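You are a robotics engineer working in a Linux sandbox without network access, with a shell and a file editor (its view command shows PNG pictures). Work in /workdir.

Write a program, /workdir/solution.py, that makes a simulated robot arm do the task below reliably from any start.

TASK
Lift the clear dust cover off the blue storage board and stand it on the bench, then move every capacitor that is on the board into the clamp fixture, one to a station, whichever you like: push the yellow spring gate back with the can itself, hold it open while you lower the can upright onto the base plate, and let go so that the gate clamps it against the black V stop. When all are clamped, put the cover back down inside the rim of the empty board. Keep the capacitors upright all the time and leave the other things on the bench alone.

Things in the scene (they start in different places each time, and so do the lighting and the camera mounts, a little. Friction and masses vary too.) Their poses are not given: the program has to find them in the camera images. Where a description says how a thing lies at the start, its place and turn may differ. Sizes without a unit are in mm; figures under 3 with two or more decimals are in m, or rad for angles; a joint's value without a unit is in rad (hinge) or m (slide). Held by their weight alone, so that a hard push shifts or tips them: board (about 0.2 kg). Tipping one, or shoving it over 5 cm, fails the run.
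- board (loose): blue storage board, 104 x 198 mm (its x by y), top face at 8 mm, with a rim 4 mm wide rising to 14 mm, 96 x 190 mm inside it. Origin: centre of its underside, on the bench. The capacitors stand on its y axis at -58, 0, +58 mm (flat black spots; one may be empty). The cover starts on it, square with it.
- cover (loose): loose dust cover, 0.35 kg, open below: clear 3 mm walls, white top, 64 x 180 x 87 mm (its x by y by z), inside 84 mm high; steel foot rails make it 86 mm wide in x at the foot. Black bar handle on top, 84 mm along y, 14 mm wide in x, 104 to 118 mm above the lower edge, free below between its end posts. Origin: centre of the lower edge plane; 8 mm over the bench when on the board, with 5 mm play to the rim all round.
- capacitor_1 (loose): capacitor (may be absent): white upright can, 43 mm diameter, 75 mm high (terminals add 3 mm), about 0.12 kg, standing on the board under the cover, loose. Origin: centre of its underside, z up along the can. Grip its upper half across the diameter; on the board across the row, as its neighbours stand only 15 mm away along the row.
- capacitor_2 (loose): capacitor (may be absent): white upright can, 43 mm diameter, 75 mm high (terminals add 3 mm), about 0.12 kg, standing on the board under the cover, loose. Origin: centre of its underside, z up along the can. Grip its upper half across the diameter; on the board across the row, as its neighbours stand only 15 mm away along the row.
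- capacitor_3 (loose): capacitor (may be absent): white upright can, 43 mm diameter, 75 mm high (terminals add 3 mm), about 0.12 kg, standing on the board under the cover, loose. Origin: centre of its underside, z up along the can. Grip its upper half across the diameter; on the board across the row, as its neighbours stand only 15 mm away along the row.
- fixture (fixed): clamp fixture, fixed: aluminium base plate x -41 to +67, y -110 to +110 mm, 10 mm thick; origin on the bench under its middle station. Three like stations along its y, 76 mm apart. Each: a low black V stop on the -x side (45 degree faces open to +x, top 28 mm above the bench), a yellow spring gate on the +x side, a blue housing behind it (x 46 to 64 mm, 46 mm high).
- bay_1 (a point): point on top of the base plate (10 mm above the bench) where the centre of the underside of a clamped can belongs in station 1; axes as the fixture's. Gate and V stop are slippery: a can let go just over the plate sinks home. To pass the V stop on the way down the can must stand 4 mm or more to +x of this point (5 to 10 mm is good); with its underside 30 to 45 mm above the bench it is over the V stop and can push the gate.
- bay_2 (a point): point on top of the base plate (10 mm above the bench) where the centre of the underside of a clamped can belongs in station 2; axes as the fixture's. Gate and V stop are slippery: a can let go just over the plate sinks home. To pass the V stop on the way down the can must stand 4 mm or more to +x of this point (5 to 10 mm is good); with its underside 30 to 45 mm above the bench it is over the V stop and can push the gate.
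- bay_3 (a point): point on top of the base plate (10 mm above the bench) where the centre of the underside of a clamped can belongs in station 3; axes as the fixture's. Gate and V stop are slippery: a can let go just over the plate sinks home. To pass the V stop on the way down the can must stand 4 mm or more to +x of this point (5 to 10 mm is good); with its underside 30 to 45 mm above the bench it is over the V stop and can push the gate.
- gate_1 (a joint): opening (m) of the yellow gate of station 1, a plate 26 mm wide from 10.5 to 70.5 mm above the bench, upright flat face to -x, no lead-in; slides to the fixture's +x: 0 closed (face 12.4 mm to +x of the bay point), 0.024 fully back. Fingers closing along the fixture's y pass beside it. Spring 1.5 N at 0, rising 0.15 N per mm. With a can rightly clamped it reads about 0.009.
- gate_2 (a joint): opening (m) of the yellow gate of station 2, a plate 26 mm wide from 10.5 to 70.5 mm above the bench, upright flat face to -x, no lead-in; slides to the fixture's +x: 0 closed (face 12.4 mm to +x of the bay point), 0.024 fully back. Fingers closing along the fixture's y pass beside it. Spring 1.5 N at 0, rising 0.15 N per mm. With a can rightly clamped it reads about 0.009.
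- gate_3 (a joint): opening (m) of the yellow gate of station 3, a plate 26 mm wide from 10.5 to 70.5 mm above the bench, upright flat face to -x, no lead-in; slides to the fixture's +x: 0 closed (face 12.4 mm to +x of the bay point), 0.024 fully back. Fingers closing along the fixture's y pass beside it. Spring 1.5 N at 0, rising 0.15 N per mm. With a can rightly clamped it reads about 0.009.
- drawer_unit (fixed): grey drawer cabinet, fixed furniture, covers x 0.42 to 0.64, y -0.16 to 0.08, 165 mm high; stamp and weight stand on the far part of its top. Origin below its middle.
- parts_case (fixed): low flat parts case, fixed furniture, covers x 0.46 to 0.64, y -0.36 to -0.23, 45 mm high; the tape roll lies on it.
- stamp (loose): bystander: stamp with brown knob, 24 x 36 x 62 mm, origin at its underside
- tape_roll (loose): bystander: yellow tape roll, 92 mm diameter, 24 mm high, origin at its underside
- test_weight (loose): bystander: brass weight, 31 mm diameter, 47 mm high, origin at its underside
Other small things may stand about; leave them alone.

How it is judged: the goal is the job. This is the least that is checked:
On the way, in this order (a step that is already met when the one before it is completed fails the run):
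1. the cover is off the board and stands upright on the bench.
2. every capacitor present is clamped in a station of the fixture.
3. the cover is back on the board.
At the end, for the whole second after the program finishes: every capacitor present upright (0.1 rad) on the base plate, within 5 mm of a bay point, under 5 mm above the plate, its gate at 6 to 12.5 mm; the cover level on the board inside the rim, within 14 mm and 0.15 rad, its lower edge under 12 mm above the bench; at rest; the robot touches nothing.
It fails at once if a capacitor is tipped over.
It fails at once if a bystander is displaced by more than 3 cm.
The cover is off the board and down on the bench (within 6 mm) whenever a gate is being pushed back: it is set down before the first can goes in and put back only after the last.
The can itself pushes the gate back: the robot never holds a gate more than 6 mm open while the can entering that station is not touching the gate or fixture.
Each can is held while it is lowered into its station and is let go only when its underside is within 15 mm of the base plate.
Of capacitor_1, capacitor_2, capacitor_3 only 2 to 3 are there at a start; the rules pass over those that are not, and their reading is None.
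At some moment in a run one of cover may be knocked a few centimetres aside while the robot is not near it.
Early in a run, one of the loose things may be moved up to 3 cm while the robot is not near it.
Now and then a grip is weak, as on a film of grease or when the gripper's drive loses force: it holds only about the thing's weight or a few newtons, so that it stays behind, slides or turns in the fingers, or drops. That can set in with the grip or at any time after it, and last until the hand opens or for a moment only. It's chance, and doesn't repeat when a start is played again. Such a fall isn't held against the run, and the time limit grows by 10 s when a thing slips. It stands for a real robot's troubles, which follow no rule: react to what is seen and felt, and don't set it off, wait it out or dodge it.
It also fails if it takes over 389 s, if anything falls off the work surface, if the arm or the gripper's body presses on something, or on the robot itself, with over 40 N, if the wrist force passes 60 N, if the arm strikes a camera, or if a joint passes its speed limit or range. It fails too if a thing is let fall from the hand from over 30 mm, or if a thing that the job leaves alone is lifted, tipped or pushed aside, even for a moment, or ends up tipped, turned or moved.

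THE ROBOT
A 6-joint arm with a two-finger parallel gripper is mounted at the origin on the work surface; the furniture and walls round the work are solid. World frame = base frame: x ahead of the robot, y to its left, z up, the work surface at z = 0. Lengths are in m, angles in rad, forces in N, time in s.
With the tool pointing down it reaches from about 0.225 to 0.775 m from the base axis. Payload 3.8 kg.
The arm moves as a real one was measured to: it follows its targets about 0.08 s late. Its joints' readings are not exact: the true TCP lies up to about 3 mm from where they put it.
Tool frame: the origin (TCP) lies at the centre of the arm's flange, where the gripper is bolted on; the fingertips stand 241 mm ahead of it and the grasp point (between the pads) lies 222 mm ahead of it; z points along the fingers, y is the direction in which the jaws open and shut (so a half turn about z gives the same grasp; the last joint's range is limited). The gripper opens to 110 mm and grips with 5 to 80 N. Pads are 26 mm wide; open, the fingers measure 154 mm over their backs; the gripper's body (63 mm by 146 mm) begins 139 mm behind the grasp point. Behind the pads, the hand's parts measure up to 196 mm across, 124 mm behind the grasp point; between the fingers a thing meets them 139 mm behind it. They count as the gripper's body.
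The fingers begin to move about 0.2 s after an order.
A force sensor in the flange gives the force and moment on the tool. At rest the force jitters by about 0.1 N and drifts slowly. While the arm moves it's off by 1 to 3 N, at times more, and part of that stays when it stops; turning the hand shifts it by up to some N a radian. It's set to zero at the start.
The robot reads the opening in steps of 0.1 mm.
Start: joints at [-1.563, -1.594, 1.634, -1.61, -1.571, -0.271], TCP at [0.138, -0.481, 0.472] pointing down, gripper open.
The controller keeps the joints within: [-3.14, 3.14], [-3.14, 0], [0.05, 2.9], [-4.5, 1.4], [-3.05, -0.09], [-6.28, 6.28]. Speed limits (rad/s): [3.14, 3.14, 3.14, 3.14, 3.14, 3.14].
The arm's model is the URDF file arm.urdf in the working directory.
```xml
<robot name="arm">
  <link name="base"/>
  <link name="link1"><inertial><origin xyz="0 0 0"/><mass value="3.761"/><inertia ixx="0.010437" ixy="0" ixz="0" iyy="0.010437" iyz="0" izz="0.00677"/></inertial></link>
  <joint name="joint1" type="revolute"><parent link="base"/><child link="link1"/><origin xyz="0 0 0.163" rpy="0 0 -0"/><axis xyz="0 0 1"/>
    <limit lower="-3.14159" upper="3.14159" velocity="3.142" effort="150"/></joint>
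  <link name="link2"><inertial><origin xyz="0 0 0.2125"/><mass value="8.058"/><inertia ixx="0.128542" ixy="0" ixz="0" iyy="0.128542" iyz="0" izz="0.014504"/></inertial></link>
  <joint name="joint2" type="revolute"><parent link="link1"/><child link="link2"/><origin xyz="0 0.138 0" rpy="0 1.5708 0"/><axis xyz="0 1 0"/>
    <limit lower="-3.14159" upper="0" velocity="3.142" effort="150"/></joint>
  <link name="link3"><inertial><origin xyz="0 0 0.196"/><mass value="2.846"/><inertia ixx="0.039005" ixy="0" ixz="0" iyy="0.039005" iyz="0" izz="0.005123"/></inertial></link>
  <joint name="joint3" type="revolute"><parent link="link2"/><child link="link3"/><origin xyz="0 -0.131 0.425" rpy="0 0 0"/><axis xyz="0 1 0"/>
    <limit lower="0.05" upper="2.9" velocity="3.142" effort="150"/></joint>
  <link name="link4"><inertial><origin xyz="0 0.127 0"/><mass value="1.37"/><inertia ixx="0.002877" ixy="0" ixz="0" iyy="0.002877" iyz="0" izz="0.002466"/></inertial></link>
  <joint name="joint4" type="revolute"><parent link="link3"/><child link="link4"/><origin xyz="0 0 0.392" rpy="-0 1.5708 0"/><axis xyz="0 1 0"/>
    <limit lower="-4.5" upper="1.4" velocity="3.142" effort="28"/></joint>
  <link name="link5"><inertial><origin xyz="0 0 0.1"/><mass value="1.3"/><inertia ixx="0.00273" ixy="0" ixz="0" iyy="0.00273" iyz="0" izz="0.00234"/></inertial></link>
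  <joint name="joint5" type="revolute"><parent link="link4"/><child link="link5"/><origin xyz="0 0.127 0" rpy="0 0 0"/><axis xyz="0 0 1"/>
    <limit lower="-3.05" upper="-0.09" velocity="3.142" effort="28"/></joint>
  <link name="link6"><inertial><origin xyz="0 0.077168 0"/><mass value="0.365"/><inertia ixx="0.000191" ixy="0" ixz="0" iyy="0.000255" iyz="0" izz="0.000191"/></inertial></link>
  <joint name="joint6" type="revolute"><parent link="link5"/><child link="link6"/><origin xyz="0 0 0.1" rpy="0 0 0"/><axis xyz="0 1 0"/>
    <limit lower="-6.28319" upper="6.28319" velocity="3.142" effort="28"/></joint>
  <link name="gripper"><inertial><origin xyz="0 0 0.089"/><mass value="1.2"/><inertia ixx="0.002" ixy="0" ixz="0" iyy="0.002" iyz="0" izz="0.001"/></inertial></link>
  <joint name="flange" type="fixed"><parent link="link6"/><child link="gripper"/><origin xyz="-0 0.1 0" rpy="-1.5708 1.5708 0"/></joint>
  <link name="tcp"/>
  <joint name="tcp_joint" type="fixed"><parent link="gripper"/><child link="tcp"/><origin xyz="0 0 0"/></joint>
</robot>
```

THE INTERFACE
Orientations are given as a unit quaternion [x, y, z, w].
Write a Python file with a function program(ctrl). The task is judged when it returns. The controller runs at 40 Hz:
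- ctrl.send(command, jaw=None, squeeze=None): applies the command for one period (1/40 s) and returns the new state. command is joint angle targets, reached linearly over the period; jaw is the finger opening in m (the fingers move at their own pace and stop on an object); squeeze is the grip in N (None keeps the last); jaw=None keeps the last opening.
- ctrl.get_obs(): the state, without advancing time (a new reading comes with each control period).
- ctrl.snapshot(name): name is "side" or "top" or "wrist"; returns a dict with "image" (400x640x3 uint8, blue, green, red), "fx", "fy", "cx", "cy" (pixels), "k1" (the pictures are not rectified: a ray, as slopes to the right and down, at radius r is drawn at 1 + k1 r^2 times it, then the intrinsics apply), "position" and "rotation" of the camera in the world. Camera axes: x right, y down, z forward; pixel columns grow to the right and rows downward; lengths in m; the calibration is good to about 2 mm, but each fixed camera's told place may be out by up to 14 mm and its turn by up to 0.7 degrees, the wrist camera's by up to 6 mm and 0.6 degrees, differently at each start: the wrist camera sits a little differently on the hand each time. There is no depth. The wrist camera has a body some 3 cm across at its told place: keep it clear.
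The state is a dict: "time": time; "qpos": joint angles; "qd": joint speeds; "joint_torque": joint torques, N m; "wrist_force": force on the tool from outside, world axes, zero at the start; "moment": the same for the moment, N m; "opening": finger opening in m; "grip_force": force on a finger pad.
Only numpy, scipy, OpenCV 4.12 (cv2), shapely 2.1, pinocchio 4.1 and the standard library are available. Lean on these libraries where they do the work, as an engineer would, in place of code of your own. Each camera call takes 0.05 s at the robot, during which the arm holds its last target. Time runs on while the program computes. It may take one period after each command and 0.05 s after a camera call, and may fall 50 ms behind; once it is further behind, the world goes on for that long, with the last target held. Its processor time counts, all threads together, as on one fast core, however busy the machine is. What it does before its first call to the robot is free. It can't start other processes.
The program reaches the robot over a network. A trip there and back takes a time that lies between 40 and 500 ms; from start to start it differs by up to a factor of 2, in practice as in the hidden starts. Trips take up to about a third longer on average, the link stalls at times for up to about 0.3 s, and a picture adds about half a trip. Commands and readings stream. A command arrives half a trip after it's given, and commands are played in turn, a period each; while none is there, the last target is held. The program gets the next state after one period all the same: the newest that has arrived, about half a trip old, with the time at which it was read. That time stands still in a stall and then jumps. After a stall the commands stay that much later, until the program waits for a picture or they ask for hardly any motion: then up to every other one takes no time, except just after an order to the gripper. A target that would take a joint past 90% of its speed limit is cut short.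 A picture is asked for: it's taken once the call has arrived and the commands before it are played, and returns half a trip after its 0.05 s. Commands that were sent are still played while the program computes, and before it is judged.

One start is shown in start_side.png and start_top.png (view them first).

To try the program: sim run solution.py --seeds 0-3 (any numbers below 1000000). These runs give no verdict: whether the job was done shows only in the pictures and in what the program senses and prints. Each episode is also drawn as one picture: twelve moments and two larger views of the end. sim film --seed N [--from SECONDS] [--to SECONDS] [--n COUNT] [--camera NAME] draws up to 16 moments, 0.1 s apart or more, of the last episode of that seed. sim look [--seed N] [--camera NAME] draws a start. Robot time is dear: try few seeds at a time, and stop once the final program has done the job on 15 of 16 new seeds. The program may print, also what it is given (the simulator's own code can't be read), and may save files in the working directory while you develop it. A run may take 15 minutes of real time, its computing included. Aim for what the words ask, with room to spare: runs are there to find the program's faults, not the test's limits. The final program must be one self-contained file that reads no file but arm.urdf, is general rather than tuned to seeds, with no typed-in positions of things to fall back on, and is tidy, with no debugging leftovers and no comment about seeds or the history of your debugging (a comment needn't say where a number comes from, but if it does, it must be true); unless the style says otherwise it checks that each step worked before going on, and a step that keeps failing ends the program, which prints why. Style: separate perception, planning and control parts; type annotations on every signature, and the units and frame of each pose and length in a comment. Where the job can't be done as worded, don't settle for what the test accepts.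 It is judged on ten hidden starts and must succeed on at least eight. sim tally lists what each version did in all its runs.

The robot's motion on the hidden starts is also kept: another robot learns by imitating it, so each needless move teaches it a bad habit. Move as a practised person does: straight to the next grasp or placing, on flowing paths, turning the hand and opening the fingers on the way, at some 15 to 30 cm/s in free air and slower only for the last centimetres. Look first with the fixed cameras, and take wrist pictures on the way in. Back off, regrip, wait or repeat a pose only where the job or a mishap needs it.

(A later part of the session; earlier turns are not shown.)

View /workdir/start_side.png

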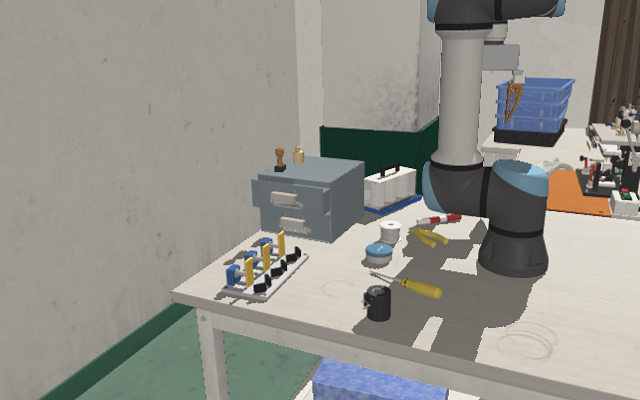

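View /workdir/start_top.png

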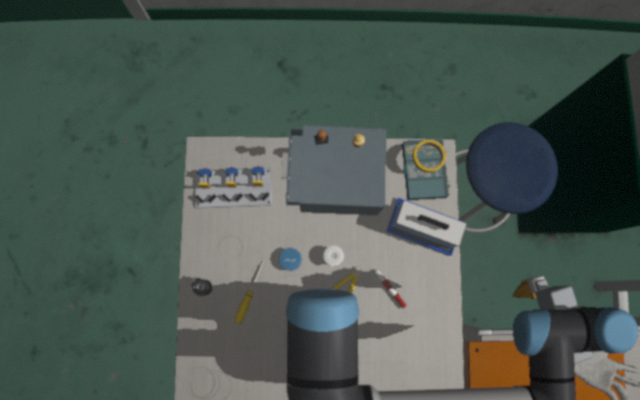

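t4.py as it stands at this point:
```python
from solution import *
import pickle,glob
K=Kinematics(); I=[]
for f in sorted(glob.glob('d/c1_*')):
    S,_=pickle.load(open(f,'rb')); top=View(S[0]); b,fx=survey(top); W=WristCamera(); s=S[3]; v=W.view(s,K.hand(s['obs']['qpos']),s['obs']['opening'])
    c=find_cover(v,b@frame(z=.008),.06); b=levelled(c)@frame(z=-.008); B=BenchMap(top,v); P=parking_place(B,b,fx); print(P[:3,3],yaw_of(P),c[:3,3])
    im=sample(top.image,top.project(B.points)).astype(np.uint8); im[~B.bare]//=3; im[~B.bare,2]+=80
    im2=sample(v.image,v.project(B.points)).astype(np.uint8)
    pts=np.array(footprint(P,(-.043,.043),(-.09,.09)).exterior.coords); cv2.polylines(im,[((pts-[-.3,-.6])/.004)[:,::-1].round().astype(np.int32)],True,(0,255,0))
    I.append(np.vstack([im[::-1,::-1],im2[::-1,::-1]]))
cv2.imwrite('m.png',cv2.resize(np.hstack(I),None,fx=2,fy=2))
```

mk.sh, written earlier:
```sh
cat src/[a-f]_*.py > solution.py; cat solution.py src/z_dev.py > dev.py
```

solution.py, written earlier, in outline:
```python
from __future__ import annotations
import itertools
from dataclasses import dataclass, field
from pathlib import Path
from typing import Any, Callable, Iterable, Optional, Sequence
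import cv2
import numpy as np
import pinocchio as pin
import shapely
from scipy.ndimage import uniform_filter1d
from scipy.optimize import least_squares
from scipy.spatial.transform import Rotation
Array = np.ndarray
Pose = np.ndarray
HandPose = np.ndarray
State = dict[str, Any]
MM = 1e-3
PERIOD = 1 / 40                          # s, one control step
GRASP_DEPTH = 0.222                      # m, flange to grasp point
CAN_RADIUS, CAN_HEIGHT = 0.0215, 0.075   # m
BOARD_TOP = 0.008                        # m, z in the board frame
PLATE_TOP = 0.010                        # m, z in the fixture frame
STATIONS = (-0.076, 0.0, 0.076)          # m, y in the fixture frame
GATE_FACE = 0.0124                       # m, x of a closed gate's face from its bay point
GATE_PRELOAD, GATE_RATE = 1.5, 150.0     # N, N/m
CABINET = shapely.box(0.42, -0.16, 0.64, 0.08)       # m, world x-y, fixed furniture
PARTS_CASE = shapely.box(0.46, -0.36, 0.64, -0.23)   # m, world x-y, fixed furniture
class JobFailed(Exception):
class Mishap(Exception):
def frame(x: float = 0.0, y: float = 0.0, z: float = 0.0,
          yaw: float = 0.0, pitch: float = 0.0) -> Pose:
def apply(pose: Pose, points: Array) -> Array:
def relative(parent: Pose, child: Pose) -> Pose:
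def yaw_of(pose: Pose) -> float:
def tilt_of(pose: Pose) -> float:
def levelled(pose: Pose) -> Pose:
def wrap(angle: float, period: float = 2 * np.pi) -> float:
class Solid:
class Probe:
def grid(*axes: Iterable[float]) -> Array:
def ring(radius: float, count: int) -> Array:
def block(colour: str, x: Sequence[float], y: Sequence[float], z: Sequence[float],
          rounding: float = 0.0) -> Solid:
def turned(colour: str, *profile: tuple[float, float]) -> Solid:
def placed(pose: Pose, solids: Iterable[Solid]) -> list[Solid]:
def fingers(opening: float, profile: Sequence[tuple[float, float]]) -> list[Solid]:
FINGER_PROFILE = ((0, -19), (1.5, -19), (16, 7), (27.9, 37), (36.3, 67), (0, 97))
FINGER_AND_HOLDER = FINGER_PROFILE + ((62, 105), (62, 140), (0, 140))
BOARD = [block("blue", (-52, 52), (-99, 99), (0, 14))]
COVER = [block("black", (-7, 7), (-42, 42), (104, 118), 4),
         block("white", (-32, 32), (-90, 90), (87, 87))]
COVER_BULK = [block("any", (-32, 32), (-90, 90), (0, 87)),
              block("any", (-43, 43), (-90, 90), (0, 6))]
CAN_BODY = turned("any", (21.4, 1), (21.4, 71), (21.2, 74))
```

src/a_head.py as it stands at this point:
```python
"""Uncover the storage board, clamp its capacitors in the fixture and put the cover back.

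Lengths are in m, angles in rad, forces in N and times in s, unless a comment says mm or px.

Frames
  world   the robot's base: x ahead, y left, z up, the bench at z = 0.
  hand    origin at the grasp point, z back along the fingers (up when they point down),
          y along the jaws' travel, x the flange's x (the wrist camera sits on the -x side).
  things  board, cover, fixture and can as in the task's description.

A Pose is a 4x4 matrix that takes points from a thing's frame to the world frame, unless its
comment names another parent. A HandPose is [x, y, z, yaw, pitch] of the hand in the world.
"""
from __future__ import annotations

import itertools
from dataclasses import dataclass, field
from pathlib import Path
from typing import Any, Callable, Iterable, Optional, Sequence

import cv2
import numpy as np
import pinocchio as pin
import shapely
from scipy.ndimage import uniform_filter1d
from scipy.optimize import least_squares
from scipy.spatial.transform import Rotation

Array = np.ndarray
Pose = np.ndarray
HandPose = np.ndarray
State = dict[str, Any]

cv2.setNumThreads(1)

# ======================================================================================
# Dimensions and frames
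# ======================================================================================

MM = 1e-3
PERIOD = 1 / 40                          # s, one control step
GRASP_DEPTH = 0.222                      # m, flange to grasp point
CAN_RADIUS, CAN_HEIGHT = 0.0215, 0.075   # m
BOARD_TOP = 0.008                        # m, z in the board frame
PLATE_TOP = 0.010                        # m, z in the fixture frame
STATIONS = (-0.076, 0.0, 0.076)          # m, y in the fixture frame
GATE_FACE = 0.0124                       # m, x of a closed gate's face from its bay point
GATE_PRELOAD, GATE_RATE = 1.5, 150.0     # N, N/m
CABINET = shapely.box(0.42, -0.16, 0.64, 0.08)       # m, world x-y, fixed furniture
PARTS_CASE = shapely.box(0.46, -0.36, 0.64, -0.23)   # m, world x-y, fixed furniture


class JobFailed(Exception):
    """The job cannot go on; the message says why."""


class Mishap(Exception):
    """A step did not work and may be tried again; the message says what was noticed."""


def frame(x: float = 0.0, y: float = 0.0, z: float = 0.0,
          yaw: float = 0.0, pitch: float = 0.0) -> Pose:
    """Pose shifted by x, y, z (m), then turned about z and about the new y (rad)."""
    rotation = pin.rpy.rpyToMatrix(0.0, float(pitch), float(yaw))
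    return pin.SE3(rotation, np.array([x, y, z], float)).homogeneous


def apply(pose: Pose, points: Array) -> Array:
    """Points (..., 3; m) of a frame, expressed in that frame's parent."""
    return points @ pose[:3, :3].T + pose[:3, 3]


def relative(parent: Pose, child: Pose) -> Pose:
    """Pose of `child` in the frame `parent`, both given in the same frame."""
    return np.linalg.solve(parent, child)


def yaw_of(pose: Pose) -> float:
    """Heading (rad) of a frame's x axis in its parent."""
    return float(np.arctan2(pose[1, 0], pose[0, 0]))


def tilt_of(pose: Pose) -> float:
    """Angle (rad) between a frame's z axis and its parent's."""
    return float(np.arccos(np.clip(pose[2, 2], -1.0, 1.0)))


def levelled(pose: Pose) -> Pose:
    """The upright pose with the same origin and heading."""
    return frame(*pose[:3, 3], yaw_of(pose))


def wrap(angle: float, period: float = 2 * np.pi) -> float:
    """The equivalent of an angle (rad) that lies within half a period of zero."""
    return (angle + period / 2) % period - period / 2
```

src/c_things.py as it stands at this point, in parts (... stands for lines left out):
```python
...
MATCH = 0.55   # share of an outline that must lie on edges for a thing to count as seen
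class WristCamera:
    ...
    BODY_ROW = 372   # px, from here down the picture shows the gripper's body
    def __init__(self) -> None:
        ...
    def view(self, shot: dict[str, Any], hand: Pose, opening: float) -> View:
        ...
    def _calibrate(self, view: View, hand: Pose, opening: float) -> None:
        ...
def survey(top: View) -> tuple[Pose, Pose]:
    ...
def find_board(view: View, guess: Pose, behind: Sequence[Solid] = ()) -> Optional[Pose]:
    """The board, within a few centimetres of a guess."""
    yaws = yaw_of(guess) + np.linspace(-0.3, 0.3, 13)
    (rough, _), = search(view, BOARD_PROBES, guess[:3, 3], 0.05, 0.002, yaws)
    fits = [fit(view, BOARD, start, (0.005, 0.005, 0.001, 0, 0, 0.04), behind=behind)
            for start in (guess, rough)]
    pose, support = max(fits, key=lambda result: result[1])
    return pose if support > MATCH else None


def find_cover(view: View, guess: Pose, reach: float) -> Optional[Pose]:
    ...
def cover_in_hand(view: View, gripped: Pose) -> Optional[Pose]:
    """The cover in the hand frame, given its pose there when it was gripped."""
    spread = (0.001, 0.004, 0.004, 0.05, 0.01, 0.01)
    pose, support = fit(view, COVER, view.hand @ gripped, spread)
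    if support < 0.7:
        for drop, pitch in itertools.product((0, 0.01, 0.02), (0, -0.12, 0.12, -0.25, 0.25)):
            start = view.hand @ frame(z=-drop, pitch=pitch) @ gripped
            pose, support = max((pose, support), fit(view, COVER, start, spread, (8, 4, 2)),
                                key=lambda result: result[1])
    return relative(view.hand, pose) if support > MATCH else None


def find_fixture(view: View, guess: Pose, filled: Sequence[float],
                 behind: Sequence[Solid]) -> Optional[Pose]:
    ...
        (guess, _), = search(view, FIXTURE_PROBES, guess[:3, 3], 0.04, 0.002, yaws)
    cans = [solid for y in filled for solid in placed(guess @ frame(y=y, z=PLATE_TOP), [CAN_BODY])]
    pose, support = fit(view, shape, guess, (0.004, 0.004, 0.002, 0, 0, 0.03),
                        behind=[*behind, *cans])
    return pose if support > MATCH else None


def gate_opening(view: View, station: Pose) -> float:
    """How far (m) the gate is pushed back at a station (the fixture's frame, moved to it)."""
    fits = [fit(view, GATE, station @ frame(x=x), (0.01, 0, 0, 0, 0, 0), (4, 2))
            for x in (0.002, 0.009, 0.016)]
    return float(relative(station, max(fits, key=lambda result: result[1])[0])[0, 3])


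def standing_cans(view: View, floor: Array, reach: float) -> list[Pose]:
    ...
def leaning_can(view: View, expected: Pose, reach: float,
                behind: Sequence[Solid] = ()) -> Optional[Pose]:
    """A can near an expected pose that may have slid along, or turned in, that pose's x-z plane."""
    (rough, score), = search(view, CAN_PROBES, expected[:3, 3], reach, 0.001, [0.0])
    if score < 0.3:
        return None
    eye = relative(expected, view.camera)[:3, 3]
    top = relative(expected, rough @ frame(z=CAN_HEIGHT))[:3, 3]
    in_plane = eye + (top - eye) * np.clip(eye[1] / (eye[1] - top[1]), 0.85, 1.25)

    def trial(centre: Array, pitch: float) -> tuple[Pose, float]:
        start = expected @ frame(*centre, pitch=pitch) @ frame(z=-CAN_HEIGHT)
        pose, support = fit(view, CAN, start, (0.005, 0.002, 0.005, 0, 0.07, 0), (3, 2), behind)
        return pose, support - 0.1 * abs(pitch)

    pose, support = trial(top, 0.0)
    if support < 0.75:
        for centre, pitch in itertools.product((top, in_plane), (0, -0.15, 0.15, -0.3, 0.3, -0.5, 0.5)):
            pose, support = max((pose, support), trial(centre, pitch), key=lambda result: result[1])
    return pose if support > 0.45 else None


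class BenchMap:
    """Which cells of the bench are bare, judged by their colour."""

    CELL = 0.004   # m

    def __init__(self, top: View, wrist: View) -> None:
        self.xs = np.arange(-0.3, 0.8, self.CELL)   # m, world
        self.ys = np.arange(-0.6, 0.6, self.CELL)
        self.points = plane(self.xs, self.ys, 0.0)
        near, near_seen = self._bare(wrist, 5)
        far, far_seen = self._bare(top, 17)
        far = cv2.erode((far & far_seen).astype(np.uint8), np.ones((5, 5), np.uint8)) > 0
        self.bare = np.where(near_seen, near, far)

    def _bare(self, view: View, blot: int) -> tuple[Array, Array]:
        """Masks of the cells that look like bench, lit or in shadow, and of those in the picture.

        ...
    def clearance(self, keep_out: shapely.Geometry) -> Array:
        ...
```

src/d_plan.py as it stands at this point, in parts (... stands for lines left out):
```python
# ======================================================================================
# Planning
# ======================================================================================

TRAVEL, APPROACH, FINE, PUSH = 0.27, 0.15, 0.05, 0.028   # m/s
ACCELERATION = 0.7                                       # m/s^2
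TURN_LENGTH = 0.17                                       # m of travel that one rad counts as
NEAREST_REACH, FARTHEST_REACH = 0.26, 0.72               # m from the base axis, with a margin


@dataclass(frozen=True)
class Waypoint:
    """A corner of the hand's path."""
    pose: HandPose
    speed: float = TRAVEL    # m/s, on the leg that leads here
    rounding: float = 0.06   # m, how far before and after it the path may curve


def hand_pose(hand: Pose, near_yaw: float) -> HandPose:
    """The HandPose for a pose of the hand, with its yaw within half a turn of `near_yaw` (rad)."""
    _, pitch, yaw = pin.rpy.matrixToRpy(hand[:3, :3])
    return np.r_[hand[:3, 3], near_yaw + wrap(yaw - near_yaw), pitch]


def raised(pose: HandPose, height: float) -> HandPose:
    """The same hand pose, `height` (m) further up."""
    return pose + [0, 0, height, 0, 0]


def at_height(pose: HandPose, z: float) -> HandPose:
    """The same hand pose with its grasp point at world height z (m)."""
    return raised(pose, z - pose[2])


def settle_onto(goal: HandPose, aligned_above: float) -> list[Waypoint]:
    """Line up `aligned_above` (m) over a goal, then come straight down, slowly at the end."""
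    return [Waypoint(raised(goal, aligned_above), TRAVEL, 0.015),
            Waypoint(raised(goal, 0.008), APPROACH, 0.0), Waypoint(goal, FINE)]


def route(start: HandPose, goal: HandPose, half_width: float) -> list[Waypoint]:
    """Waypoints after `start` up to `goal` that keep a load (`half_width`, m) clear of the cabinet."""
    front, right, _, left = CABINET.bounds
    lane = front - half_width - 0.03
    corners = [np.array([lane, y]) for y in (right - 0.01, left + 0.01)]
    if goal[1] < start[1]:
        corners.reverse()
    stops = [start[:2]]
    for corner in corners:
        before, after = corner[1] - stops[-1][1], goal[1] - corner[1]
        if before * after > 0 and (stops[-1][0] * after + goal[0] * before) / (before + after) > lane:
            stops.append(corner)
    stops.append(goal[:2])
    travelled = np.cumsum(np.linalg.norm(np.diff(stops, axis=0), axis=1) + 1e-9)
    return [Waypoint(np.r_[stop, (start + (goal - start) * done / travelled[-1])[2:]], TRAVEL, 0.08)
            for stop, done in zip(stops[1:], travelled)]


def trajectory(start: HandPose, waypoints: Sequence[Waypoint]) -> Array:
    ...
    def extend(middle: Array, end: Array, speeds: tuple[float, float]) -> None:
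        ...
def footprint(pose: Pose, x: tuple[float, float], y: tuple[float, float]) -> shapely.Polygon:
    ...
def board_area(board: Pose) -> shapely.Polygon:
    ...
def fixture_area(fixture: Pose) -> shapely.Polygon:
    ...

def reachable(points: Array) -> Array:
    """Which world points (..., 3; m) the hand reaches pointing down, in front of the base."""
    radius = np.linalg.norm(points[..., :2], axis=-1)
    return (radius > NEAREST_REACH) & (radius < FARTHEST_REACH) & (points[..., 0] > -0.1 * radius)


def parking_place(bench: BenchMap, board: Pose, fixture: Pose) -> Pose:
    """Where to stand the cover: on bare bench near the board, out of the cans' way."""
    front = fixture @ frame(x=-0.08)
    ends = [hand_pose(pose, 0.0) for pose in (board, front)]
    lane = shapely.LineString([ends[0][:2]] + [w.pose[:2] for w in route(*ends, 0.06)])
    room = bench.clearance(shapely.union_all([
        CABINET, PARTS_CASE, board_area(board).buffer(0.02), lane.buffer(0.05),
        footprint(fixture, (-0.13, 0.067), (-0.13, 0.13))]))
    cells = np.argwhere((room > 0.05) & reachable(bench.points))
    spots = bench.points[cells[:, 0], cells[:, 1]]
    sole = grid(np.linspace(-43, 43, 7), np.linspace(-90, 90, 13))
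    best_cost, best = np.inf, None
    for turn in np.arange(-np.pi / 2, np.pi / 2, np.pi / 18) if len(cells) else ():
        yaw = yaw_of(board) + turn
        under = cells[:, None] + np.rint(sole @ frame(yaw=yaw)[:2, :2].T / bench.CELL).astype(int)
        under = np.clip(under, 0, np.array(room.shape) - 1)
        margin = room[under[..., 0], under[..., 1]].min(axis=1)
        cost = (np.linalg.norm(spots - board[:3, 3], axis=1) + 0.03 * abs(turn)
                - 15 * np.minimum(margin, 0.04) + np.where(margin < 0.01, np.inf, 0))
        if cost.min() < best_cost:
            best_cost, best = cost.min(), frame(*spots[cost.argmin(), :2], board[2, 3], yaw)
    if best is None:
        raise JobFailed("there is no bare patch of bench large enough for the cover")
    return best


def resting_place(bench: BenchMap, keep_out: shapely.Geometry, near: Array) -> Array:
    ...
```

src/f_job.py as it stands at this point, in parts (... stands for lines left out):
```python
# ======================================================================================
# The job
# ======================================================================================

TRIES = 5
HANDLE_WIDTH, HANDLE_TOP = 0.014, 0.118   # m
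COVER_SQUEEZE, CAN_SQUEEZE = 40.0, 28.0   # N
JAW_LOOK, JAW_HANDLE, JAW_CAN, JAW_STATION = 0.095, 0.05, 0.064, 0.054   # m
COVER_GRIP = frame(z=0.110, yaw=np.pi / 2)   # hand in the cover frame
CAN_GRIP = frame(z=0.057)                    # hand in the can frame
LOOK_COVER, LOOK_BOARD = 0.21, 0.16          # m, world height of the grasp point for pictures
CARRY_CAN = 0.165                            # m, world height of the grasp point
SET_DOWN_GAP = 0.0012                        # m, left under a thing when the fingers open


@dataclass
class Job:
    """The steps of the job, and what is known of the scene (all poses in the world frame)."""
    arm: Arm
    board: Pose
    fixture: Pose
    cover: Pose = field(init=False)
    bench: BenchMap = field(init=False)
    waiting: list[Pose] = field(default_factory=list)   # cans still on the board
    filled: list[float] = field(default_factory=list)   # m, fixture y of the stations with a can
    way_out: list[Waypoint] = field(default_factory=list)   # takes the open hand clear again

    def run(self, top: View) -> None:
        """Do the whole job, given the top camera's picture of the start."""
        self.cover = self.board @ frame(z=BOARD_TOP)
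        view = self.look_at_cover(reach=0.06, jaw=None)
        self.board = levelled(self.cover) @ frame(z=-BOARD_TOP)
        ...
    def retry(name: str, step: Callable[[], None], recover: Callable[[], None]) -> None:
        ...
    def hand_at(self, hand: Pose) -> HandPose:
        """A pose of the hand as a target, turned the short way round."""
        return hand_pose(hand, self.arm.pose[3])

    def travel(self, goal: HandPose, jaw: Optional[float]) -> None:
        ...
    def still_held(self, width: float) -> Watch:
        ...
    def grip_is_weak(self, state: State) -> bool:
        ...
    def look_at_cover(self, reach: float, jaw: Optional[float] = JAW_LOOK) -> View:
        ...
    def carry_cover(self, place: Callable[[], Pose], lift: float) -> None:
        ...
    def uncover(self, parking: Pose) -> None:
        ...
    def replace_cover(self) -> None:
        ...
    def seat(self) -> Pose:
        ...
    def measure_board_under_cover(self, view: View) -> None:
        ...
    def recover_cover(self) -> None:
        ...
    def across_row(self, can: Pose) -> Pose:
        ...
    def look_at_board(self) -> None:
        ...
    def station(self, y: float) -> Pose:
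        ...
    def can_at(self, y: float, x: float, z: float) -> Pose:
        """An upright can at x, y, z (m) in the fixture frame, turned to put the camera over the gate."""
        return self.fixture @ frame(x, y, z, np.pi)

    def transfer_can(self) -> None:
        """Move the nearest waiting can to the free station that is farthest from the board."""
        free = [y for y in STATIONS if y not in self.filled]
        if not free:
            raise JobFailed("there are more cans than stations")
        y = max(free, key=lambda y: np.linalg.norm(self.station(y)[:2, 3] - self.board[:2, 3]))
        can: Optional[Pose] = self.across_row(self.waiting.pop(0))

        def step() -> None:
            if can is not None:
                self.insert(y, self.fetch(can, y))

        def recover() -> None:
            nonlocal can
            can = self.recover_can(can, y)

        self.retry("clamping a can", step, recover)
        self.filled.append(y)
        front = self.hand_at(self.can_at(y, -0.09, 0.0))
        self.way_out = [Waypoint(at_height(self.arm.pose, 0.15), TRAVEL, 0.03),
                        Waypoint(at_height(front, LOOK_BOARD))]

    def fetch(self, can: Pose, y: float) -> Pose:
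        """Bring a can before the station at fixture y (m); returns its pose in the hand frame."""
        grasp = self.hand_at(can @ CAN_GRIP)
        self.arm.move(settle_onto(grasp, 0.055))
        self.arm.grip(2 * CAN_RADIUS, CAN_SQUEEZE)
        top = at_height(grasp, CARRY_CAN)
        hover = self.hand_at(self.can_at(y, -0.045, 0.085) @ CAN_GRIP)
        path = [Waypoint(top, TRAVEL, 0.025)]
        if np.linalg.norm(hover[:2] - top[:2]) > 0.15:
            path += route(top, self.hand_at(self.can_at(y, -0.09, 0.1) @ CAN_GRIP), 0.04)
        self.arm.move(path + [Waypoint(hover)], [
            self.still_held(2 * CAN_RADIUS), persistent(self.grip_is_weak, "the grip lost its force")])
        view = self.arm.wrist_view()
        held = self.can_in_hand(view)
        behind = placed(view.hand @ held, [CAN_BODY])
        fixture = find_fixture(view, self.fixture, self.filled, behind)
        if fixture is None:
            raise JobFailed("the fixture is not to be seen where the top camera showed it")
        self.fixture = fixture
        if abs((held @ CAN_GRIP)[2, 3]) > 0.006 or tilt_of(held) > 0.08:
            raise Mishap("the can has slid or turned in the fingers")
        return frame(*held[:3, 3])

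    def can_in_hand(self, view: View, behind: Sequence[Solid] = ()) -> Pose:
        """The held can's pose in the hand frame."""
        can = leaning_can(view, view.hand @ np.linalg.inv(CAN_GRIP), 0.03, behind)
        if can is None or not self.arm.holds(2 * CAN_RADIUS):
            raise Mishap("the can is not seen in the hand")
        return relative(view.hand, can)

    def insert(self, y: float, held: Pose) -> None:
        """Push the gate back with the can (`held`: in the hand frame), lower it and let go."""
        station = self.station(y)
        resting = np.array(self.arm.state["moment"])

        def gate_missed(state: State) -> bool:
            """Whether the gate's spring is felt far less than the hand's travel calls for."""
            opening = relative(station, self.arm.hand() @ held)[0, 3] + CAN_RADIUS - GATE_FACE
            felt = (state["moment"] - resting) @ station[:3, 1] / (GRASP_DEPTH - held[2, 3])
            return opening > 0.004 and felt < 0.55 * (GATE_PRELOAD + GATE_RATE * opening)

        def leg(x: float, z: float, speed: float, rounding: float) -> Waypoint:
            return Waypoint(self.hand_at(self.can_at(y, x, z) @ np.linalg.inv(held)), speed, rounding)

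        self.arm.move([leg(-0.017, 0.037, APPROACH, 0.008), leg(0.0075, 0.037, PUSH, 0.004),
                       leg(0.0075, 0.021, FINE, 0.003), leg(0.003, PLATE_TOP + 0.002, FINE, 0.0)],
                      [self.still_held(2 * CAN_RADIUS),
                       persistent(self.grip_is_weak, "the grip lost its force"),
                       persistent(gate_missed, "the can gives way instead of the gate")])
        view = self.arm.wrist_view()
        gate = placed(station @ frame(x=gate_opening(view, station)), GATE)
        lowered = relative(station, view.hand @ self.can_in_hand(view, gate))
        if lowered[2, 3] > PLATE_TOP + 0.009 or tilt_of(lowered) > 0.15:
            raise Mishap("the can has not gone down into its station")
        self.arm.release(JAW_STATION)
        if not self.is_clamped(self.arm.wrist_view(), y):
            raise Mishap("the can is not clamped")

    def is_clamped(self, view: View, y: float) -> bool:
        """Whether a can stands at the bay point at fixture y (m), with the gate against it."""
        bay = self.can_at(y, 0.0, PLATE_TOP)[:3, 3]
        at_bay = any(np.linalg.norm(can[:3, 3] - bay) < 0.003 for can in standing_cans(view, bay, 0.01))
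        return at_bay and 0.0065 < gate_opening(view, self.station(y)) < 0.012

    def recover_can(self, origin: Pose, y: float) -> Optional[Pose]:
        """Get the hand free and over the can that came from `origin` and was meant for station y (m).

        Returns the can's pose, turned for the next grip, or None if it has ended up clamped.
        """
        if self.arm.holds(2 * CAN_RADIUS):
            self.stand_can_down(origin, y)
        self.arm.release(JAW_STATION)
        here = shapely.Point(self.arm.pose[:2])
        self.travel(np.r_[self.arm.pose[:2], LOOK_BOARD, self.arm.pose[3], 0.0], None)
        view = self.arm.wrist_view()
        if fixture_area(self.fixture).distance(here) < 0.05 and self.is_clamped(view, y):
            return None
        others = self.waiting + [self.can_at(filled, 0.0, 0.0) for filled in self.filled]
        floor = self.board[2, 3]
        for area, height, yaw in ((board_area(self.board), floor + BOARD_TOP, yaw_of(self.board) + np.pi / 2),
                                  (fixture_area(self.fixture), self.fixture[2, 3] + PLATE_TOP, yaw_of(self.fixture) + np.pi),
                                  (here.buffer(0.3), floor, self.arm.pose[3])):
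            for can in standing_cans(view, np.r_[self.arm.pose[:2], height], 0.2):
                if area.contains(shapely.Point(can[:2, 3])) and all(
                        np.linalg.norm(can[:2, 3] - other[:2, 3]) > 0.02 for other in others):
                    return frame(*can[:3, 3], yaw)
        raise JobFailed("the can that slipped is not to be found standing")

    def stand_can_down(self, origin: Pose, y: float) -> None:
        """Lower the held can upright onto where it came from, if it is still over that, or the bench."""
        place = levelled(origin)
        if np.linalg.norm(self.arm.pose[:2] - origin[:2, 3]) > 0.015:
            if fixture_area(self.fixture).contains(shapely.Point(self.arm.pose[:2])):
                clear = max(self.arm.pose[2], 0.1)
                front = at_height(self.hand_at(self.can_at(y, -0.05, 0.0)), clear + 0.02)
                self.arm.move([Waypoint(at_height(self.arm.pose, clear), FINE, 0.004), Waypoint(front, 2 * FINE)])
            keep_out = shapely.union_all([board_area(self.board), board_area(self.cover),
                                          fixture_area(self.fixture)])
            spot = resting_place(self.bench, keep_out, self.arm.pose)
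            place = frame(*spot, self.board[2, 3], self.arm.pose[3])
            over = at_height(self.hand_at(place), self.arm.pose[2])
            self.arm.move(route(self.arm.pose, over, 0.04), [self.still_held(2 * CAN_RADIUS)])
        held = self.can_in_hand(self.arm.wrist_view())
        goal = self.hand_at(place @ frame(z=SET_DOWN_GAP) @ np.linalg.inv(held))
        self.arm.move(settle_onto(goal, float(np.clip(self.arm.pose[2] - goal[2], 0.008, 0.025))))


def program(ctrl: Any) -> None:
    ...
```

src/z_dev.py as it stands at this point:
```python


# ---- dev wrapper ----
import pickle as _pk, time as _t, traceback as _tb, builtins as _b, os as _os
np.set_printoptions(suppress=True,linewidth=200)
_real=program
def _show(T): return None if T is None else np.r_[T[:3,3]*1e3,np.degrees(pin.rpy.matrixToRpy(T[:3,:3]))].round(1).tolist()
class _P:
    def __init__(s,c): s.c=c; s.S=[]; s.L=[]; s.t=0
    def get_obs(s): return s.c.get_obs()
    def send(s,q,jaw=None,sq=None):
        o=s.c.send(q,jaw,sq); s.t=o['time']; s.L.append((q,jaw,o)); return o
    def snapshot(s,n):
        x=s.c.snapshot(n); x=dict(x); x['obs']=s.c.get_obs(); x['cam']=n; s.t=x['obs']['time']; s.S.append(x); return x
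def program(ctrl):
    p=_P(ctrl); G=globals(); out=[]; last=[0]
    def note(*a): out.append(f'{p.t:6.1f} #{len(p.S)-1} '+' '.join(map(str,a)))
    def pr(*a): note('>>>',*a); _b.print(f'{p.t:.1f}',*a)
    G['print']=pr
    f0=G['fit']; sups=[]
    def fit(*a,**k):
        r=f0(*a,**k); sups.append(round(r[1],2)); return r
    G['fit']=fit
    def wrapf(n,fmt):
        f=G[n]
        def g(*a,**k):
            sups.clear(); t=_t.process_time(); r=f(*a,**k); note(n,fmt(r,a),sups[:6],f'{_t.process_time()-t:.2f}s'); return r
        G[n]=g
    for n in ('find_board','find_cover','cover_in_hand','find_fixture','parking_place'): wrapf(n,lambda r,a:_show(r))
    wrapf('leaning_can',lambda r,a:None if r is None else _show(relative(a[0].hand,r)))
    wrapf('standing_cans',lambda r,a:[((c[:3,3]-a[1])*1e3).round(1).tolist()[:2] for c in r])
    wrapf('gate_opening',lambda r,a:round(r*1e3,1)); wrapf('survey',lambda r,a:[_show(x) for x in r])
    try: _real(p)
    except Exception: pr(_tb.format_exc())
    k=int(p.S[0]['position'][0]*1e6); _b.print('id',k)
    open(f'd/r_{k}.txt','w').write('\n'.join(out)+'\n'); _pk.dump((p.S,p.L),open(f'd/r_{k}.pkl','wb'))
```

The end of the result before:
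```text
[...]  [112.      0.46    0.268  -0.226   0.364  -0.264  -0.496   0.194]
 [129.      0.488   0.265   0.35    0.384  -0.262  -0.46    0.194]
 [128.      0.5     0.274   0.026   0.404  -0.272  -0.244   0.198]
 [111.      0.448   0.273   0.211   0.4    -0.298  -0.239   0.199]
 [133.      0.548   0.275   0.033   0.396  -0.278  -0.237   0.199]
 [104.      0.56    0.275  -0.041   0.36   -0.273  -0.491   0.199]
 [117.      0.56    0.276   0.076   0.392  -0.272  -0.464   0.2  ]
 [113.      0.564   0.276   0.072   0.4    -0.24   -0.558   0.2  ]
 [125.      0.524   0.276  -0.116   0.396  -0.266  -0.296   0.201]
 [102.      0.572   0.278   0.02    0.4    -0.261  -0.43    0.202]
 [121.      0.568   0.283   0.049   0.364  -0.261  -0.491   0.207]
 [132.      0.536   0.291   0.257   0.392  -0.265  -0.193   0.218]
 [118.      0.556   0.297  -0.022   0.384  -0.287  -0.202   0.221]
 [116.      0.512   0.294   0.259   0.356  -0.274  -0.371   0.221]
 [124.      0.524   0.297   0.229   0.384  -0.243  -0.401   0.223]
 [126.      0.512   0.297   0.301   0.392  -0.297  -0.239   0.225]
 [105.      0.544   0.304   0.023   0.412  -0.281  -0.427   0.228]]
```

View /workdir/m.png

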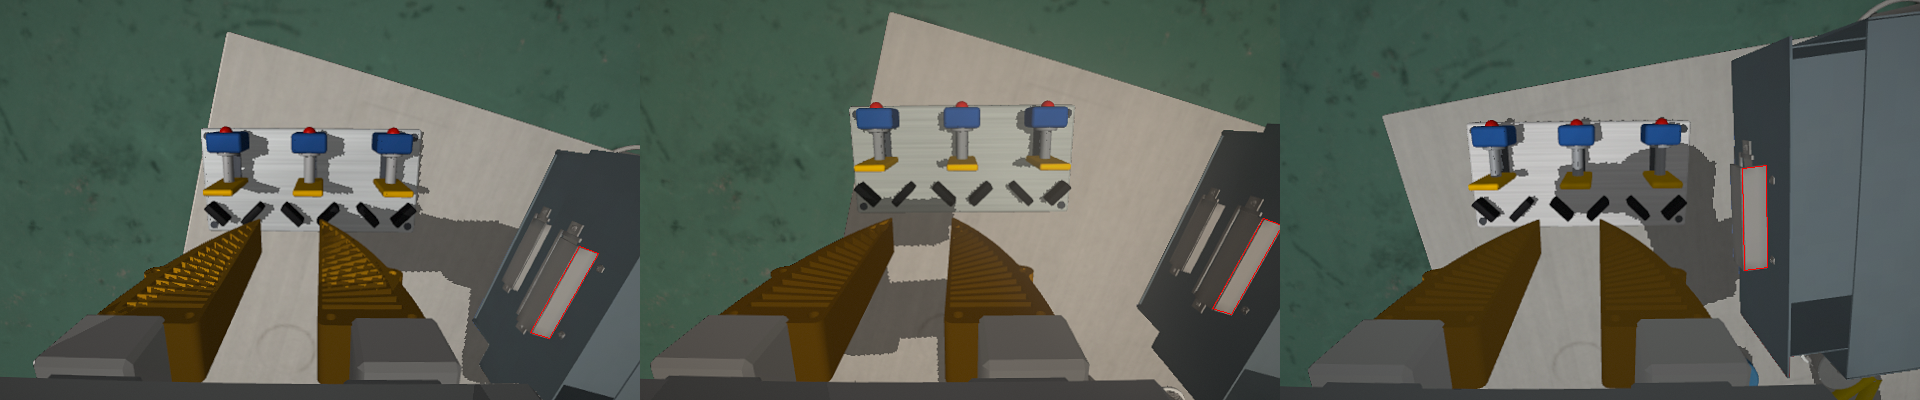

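```bash
cd /workdir; cat > vw.py <<'E'
from solution import *
import solution as M, pickle,sys
np.set_printoptions(suppress=True,linewidth=200)
K=Kinematics()
def show(T): return None if T is None else np.r_[T[:3,3]*1e3,np.degrees(pin.rpy.matrixToRpy(T[:3,:3]))].round(1).tolist()
def load(k):
    S,L=pickle.load(open(f'd/r_{k}.pkl','rb')); W=WristCamera()
    return [W.view(s,K.hand(s['obs']['qpos']),s['obs']['opening']) if s['cam']=='wrist' else View(s) for s in S],S,L
def draw(v,sol,k=5,box=(170,320,220,360)):
    im=cv2.resize(v.image.astype(np.uint8),None,fx=k,fy=k,interpolation=cv2.INTER_CUBIC)
    for s in sol: cv2.polylines(im,[cv2.convexHull((v.project(s.vertices)*k+(k-1)/2).round().astype(np.int32))],True,(0,0,255))
    return im[box[0]*k:box[1]*k,box[2]*k:box[3]*k]
E
python3 -c "
from vw import *
V,S,L=load(231598); I=[]
for i in (6,7,10,11,14,15):
    v=V[i]; E=v.hand@frame(z=-.057); c=leaning_can(v,E,.03); I.append(draw(v,placed(c,CAN),4)); (r,_),=search(v,CAN_PROBES,E[:3,3],.03,.001,[0]); r[:3,:3]=E[:3,:3]
    a,s=fit(v,CAN,r,(.004,.001,0,0,.03,0),(3,2)); print(show(relative(v.hand,c)),show(relative(v.hand,a)),s)
cv2.imwrite('m.png',np.vstack([np.hstack(I[::2]),np.hstack(I[1::2])]))"
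```

View /workdir/m.png

```text
[0.2, -0.1, -58.5, 0.0, 0.9, 0.0] [-0.3, 0.1, -57.0, -0.0, 0.7, 0.0] 0.8878504672897196
[-0.3, 0.1, -56.6, 0.0, 0.7, 0.0] [-0.0, 0.1, -57.0, -0.0, 0.6, 0.0] 0.8490566037735849
[2.7, -0.4, -60.8, 0.0, -0.6, 0.0] [-2.0, 0.2, -57.0, 0.0, 1.8, 0.0] 0.7454545454545455
[2.9, 0.2, -58.7, 0.0, -2.0, 0.0] [0.2, 0.4, -57.0, 0.0, -0.4, 0.0] 0.8018867924528302
[1.9, -0.1, -57.1, 0.0, -0.8, 0.0] [1.9, -0.1, -57.0, 0.0, -0.8, 0.0] 0.8113207547169812
[-0.4, 0.1, -55.7, 0.0, 0.5, 0.0] [0.6, -0.1, -57.0, -0.0, 0.2, 0.0] 0.8333333333333334
```

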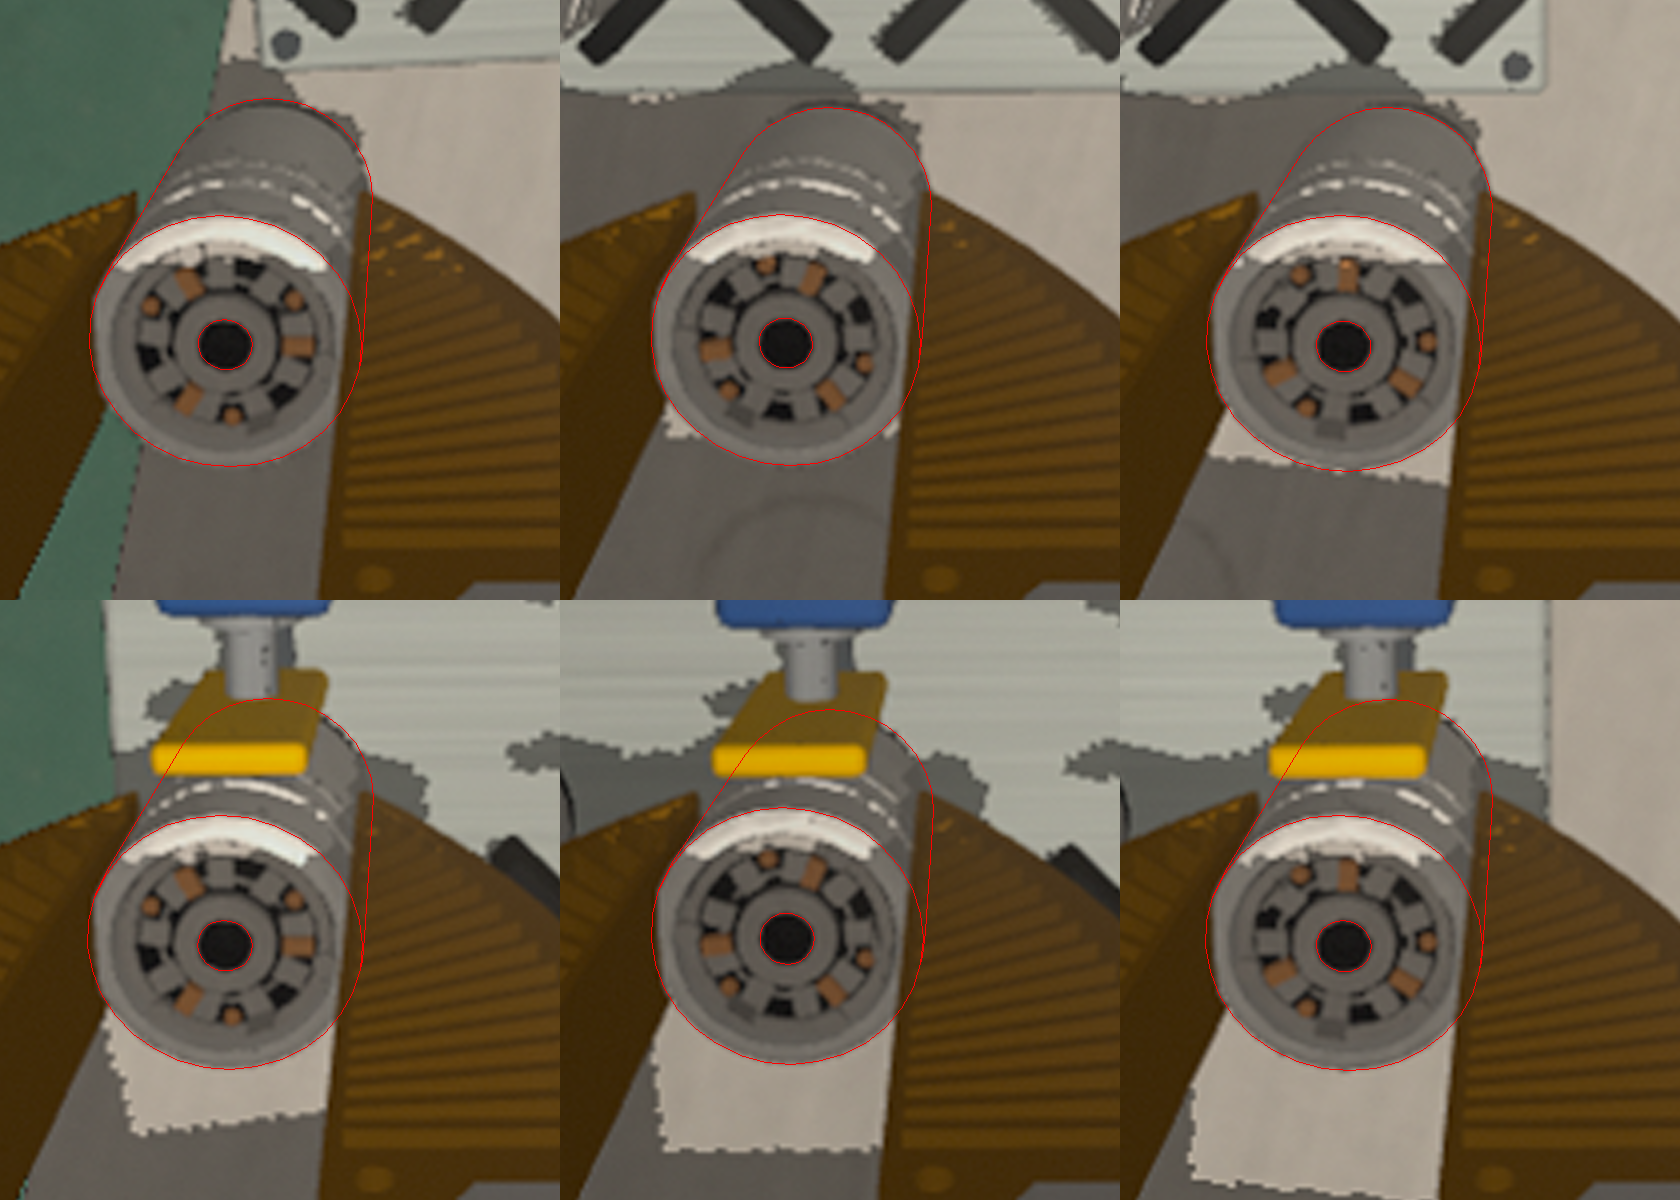

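```bash
cd /workdir; cat > ed.py <<'E'
def ed(p,*pairs):
    p='src/'+p; s=open(p).read()
    for a,b in zip(pairs[::2],pairs[1::2]):
        assert s.count(a)==1,(s.count(a),a)
        s=s.replace(a,b)
    open(p,'w').write(s)
E
python3 - <<'E'
from ed import ed
ed('a_head.py','''CABINET = shapely.box(0.42, -0.16, 0.64, 0.08)       # m, world x-y, fixed furniture
PARTS_CASE = shapely.box(0.46, -0.36, 0.64, -0.23)   # m, world x-y, fixed furniture
''','''# Fixed furniture (m, world x-y). The cabinet's outline is widened to take in its top drawer,
# which stands ajar, and that drawer's handle.
CABINET = shapely.box(0.41, -0.16, 0.64, 0.113)
PARTS_CASE = shapely.box(0.46, -0.36, 0.64, -0.23)
''')
ed('c_things.py','(0.005, 0.005, 0.001, 0, 0, 0.04)','(0.005, 0.005, 0, 0, 0, 0.04)',
'    if support < 0.7:\n        for drop','    if support < 0.62:\n        for drop',
'''def gate_opening(view: View, station: Pose) -> float:''','''def gate_opening(view: View, station: Pose, behind: Sequence[Solid] = ()) -> float:''',
'(0.01, 0, 0, 0, 0, 0), (4, 2))','(0.01, 0, 0, 0, 0, 0), (4, 2), behind)',
'''        self.bare = np.where(near_seen, near, far)
''','''        self.bare = np.where(near_seen, near, far)
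        _, labels, stats, _ = cv2.connectedComponentsWithStats(self.bare.astype(np.uint8))
        large = stats[:, cv2.CC_STAT_AREA] * self.CELL ** 2 > 0.02
        self.edge = shapely.MultiPoint(self.points[self.bare & large[labels], :2]).convex_hull.boundary
''','''    """Which cells of the bench are bare, judged by their colour."""''','''    """Which cells of the bench are bare, judged by their colour, and where its edge runs (world)."""''')
ed('d_plan.py','0.26, 0.72 ','0.28, 0.72 ',
'''    corners = [np.array([lane, y]) for y in (right - 0.01, left + 0.01)]
    if goal[1] < start[1]:
        corners.reverse()
    stops = [start[:2]]
    for corner in corners:
        before, after = corner[1] - stops[-1][1], goal[1] - corner[1]
        if before * after > 0 and (stops[-1][0] * after + goal[0] * before) / (before + after) > lane:
            stops.append(corner)
    stops.append(goal[:2])
''','''    stops = [start[:2], goal[:2]]
    if shapely.LineString(stops).intersects(shapely.box(lane, right, 1.0, left)):
        sides = (right - half_width, left + half_width)
        stops[1:1] = [np.array([lane, np.clip(end[1], *sides)]) for end in stops if end[0] > lane]
''',
'''    """Where to stand the cover: on bare bench near the board, out of the cans' way."""''','''    """Where to stand the cover: on bare bench near the board, out of the cans' way and back from the edge."""''',
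'''    sole = grid(''','''    from_edge = shapely.distance(bench.edge, shapely.points(spots[:, :2]))
    spot_cost = np.linalg.norm(spots - board[:3, 3], axis=1) - 15 * np.minimum(from_edge, 0.095)
    sole = grid(''',
'''        cost = (np.linalg.norm(spots - board[:3, 3], axis=1) + 0.03 * abs(turn)
                - 15 * np.minimum(margin, 0.04) + np.where(margin < 0.01, np.inf, 0))''','''        cost = spot_cost + 0.03 * abs(turn) - 10 * np.minimum(margin, 0.035)
        cost[margin < 0.01] = np.inf''',
'''def parking_place(''','''@dataclass(frozen=True)
class Hold:
    """A way to hold a can and put it into a station."""
    grip: Pose       # hand in the can frame
    heading: float   # rad, the hand's yaw in the fixture frame
    squeeze: float   # N
    drop: float      # m, from the can's underside to the base plate when it is let go


# The jaws close along the fixture's y and pass beside the gate.
BESIDE_GATE = Hold(frame(z=0.057), np.pi, 28.0, 0.002)
# The jaws close along the fixture's x on the can's top 18 mm, and the fingertips stay over the gate.
OVER_GATE = Hold(frame(z=0.076), -np.pi / 2, 40.0, 0.007)


def hold_for(station: Pose) -> Hold:
    """The hold that suits a station: next to the cabinet the fingers' backs leave no room beside the gate."""
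    hand = footprint(station, (-0.035, 0.025), (-0.072, 0.072))
    return OVER_GATE if hand.intersects(CABINET) else BESIDE_GATE


def beside_cabinet(pose: HandPose, gap: float) -> HandPose:
    """A hand pose on the cabinet's left, moved out if need be to `gap` (m) from it."""
    return np.r_[pose[0], max(pose[1], CABINET.bounds[3] + gap), pose[2:]]


def parking_place(''')
ed('f_job.py','COVER_SQUEEZE, CAN_SQUEEZE = 40.0, 28.0   # N','COVER_SQUEEZE = 40.0                      # N',
'CAN_GRIP = frame(z=0.057)                    # hand in the can frame\n','',
'CARRY_CAN = 0.165                            # m, world height of the grasp point','CARRY_CAN = 0.108                            # m, world height of a carried can\'s underside',
'''    way_out: list''','''    hold: Hold = BESIDE_GATE                            # for the can being moved
    way_out: list''',
'''        """A pose of the hand as a target, turned the short way round."""
        return hand_pose(hand, self.arm.pose[3])''','''        """A pose of the hand as a target, turned the way that is shorter for the last joint."""
        x, y, _, yaw, _ = self.arm.pose
        return hand_pose(hand, yaw + wrap(np.arctan2(hand[1, 3], hand[0, 3]) - np.arctan2(y, x)))''',
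'''turned to put the camera over the gate."""
        return self.fixture @ frame(x, y, z, np.pi)''','''turned as the hand holds it there."""
        return self.fixture @ frame(x, y, z, self.hold.heading)

    def before_station(self, y: float) -> HandPose:
        """Where the hand joins and leaves the way to the station at fixture y (m)."""
        return beside_cabinet(self.hand_at(self.can_at(y, -0.09, 0.102) @ self.hold.grip), 0.07)''',
'''        can: Optional[Pose] = self''','''        self.hold = hold_for(self.station(y))
        can: Optional[Pose] = self''',
'''        front = self.hand_at(self.can_at(y, -0.09, 0.0))
        self.way_out = [Waypoint(at_height(self.arm.pose, 0.15), TRAVEL, 0.03),
                        Waypoint(at_height(front, LOOK_BOARD))]''','''        front = self.before_station(y)
        self.way_out = [Waypoint(at_height(self.arm.pose, front[2] - 0.01), TRAVEL, 0.03), Waypoint(front)]''',
'''        grasp = self.hand_at(can @ CAN_GRIP)
        self.arm.move(settle_onto(grasp, 0.055))
        self.arm.grip(2 * CAN_RADIUS, CAN_SQUEEZE)
        top = at_height(grasp, CARRY_CAN)
        hover = self.hand_at(self.can_at(y, -0.045, 0.085) @ CAN_GRIP)
''','''        grip = self.hold.grip
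        grasp = self.hand_at(can @ grip)
        self.arm.move(settle_onto(grasp, CAN_HEIGHT - grip[2, 3] + 0.037))
        self.arm.grip(2 * CAN_RADIUS, self.hold.squeeze)
        top = at_height(grasp, CARRY_CAN + grip[2, 3])
        hover = beside_cabinet(self.hand_at(self.can_at(y, -0.045, 0.085) @ grip), 0.045)
''',
'route(top, self.hand_at(self.can_at(y, -0.09, 0.1) @ CAN_GRIP), 0.04)','route(top, self.before_station(y), 0.04)',
'(held @ CAN_GRIP)','(held @ grip)',
'np.linalg.inv(CAN_GRIP), 0.03','np.linalg.inv(self.hold.grip), 0.03',
'''                       leg(0.0075, 0.021, FINE, 0.003), leg(0.003, PLATE_TOP + 0.002, FINE, 0.0)],''','''                       leg(0.0075, 0.023, FINE, 0.003), leg(0.003, PLATE_TOP + self.hold.drop, FINE, 0.0)],''',
'lowered[2, 3] > PLATE_TOP + 0.009','lowered[2, 3] > PLATE_TOP + 0.013',
'''        return at_bay and 0.0065 < gate_opening(view, self.station(y)) < 0.012''','''        can = placed(frame(*bay), [CAN_BODY])
        return at_bay and 0.0065 < gate_opening(view, self.station(y), can) < 0.012''',
'yaw_of(self.fixture) + np.pi),','yaw_of(self.can_at(y, 0, 0))),',
'clear = max(self.arm.pose[2], 0.1)','clear = max(self.arm.pose[2], 0.043 + self.hold.grip[2, 3])',
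)
ed('z_dev.py','''    def pr(*a)''','''    def save():
        k=int(p.S[0]['position'][0]*1e6); open(f'd/r_{k}.txt','w').write('\\n'.join(out)+'\\n'); _pk.dump((p.S,p.L),open(f'd/r_{k}.pkl','wb'))
    def pr(*a)''','''    except Exception: pr(_tb.format_exc())
    k=int(p.S[0]['position'][0]*1e6); _b.print('id',k)
    open(f'd/r_{k}.txt','w').write('\\n'.join(out)+'\\n'); _pk.dump((p.S,p.L),open(f'd/r_{k}.pkl','wb'))''','''    except Exception: pr(_tb.format_exc())
    finally: save()''',
'''        x=s.c.snapshot(n); x=dict(x);''','''        x=s.c.snapshot(n); x=dict(x)
        if not s.S: s.k=int(x['position'][0]*1e6); _b.print('id',s.k); s.f=open(f'd/l_{s.k}.txt','w',buffering=1)
       ''',
'''+' '.join(map(str,a)))''','''+' '.join(map(str,a))); p.f.write(out[-1]+'\\n')''')
E
sh mk.sh; python3 t4.py;  sim run dev.py --seeds 0,106,122; 
```

```text
[ 0.16       -0.316      -0.00126437] -1.6469781852405643 [ 0.38784677 -0.27458113  0.00673563]
[ 0.104      -0.296      -0.00124257] -1.8560372237642517 [ 0.34957071 -0.27352813  0.00675743]
[ 1.72000000e-01 -3.12000000e-01  1.18698365e-04] -1.7187235294449508 [ 0.39016586 -0.25864908  0.0081187 ]
seed 0: ran (81.57 s, 0.83 s of it while the program computed)
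  peaks (forces smoothed over 0.04 s; joint_speed as a share of its limit): {'wrist_N': 8.46, 'joint_speed': 0.53}
  printed:
    id 241716
    6.7 taking the cover off: it slipped out of the fingers
    20.9 clamping a can: the grip lost its force
    65.6 clamping a can: the can is not clamped
    80.0 Done: 3 capacitors are clamped and the cover is back.
seed 106: ran (96.51 s, 2.25 s of it while the program computed)
  peaks (forces smoothed over 0.04 s; joint_speed as a share of its limit): {'wrist_N': 5.55, 'joint_speed': 0.42}
  printed:
    id 200548
    49.6 clamping a can: the can has not gone down into its station
    61.0 clamping a can: the can has not gone down into its station
    72.2 clamping a can: the can has not gone down into its station
    83.3 clamping a can: the can has not gone down into its station
    94.8 clamping a can: the can has not gone down into its station
    94.8 Stopped: clamping a can failed 5 times.
seed 122: ran (62.38 s, 0.6 s of it while the program computed)
  peaks (forces smoothed over 0.04 s; joint_speed as a share of its limit): {'wrist_N': 5.01, 'joint_speed': 0.58}
  printed:
    id 209552
    60.9 Done: 3 capacitors are clamped and the cover is back.
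seed 0 drawn, picture: /workdir/pics/film_12_0.png
seed 106 drawn, picture: /workdir/pics/film_12_106.png
seed 122 drawn, picture: /workdir/pics/film_12_122.png
3 run
```

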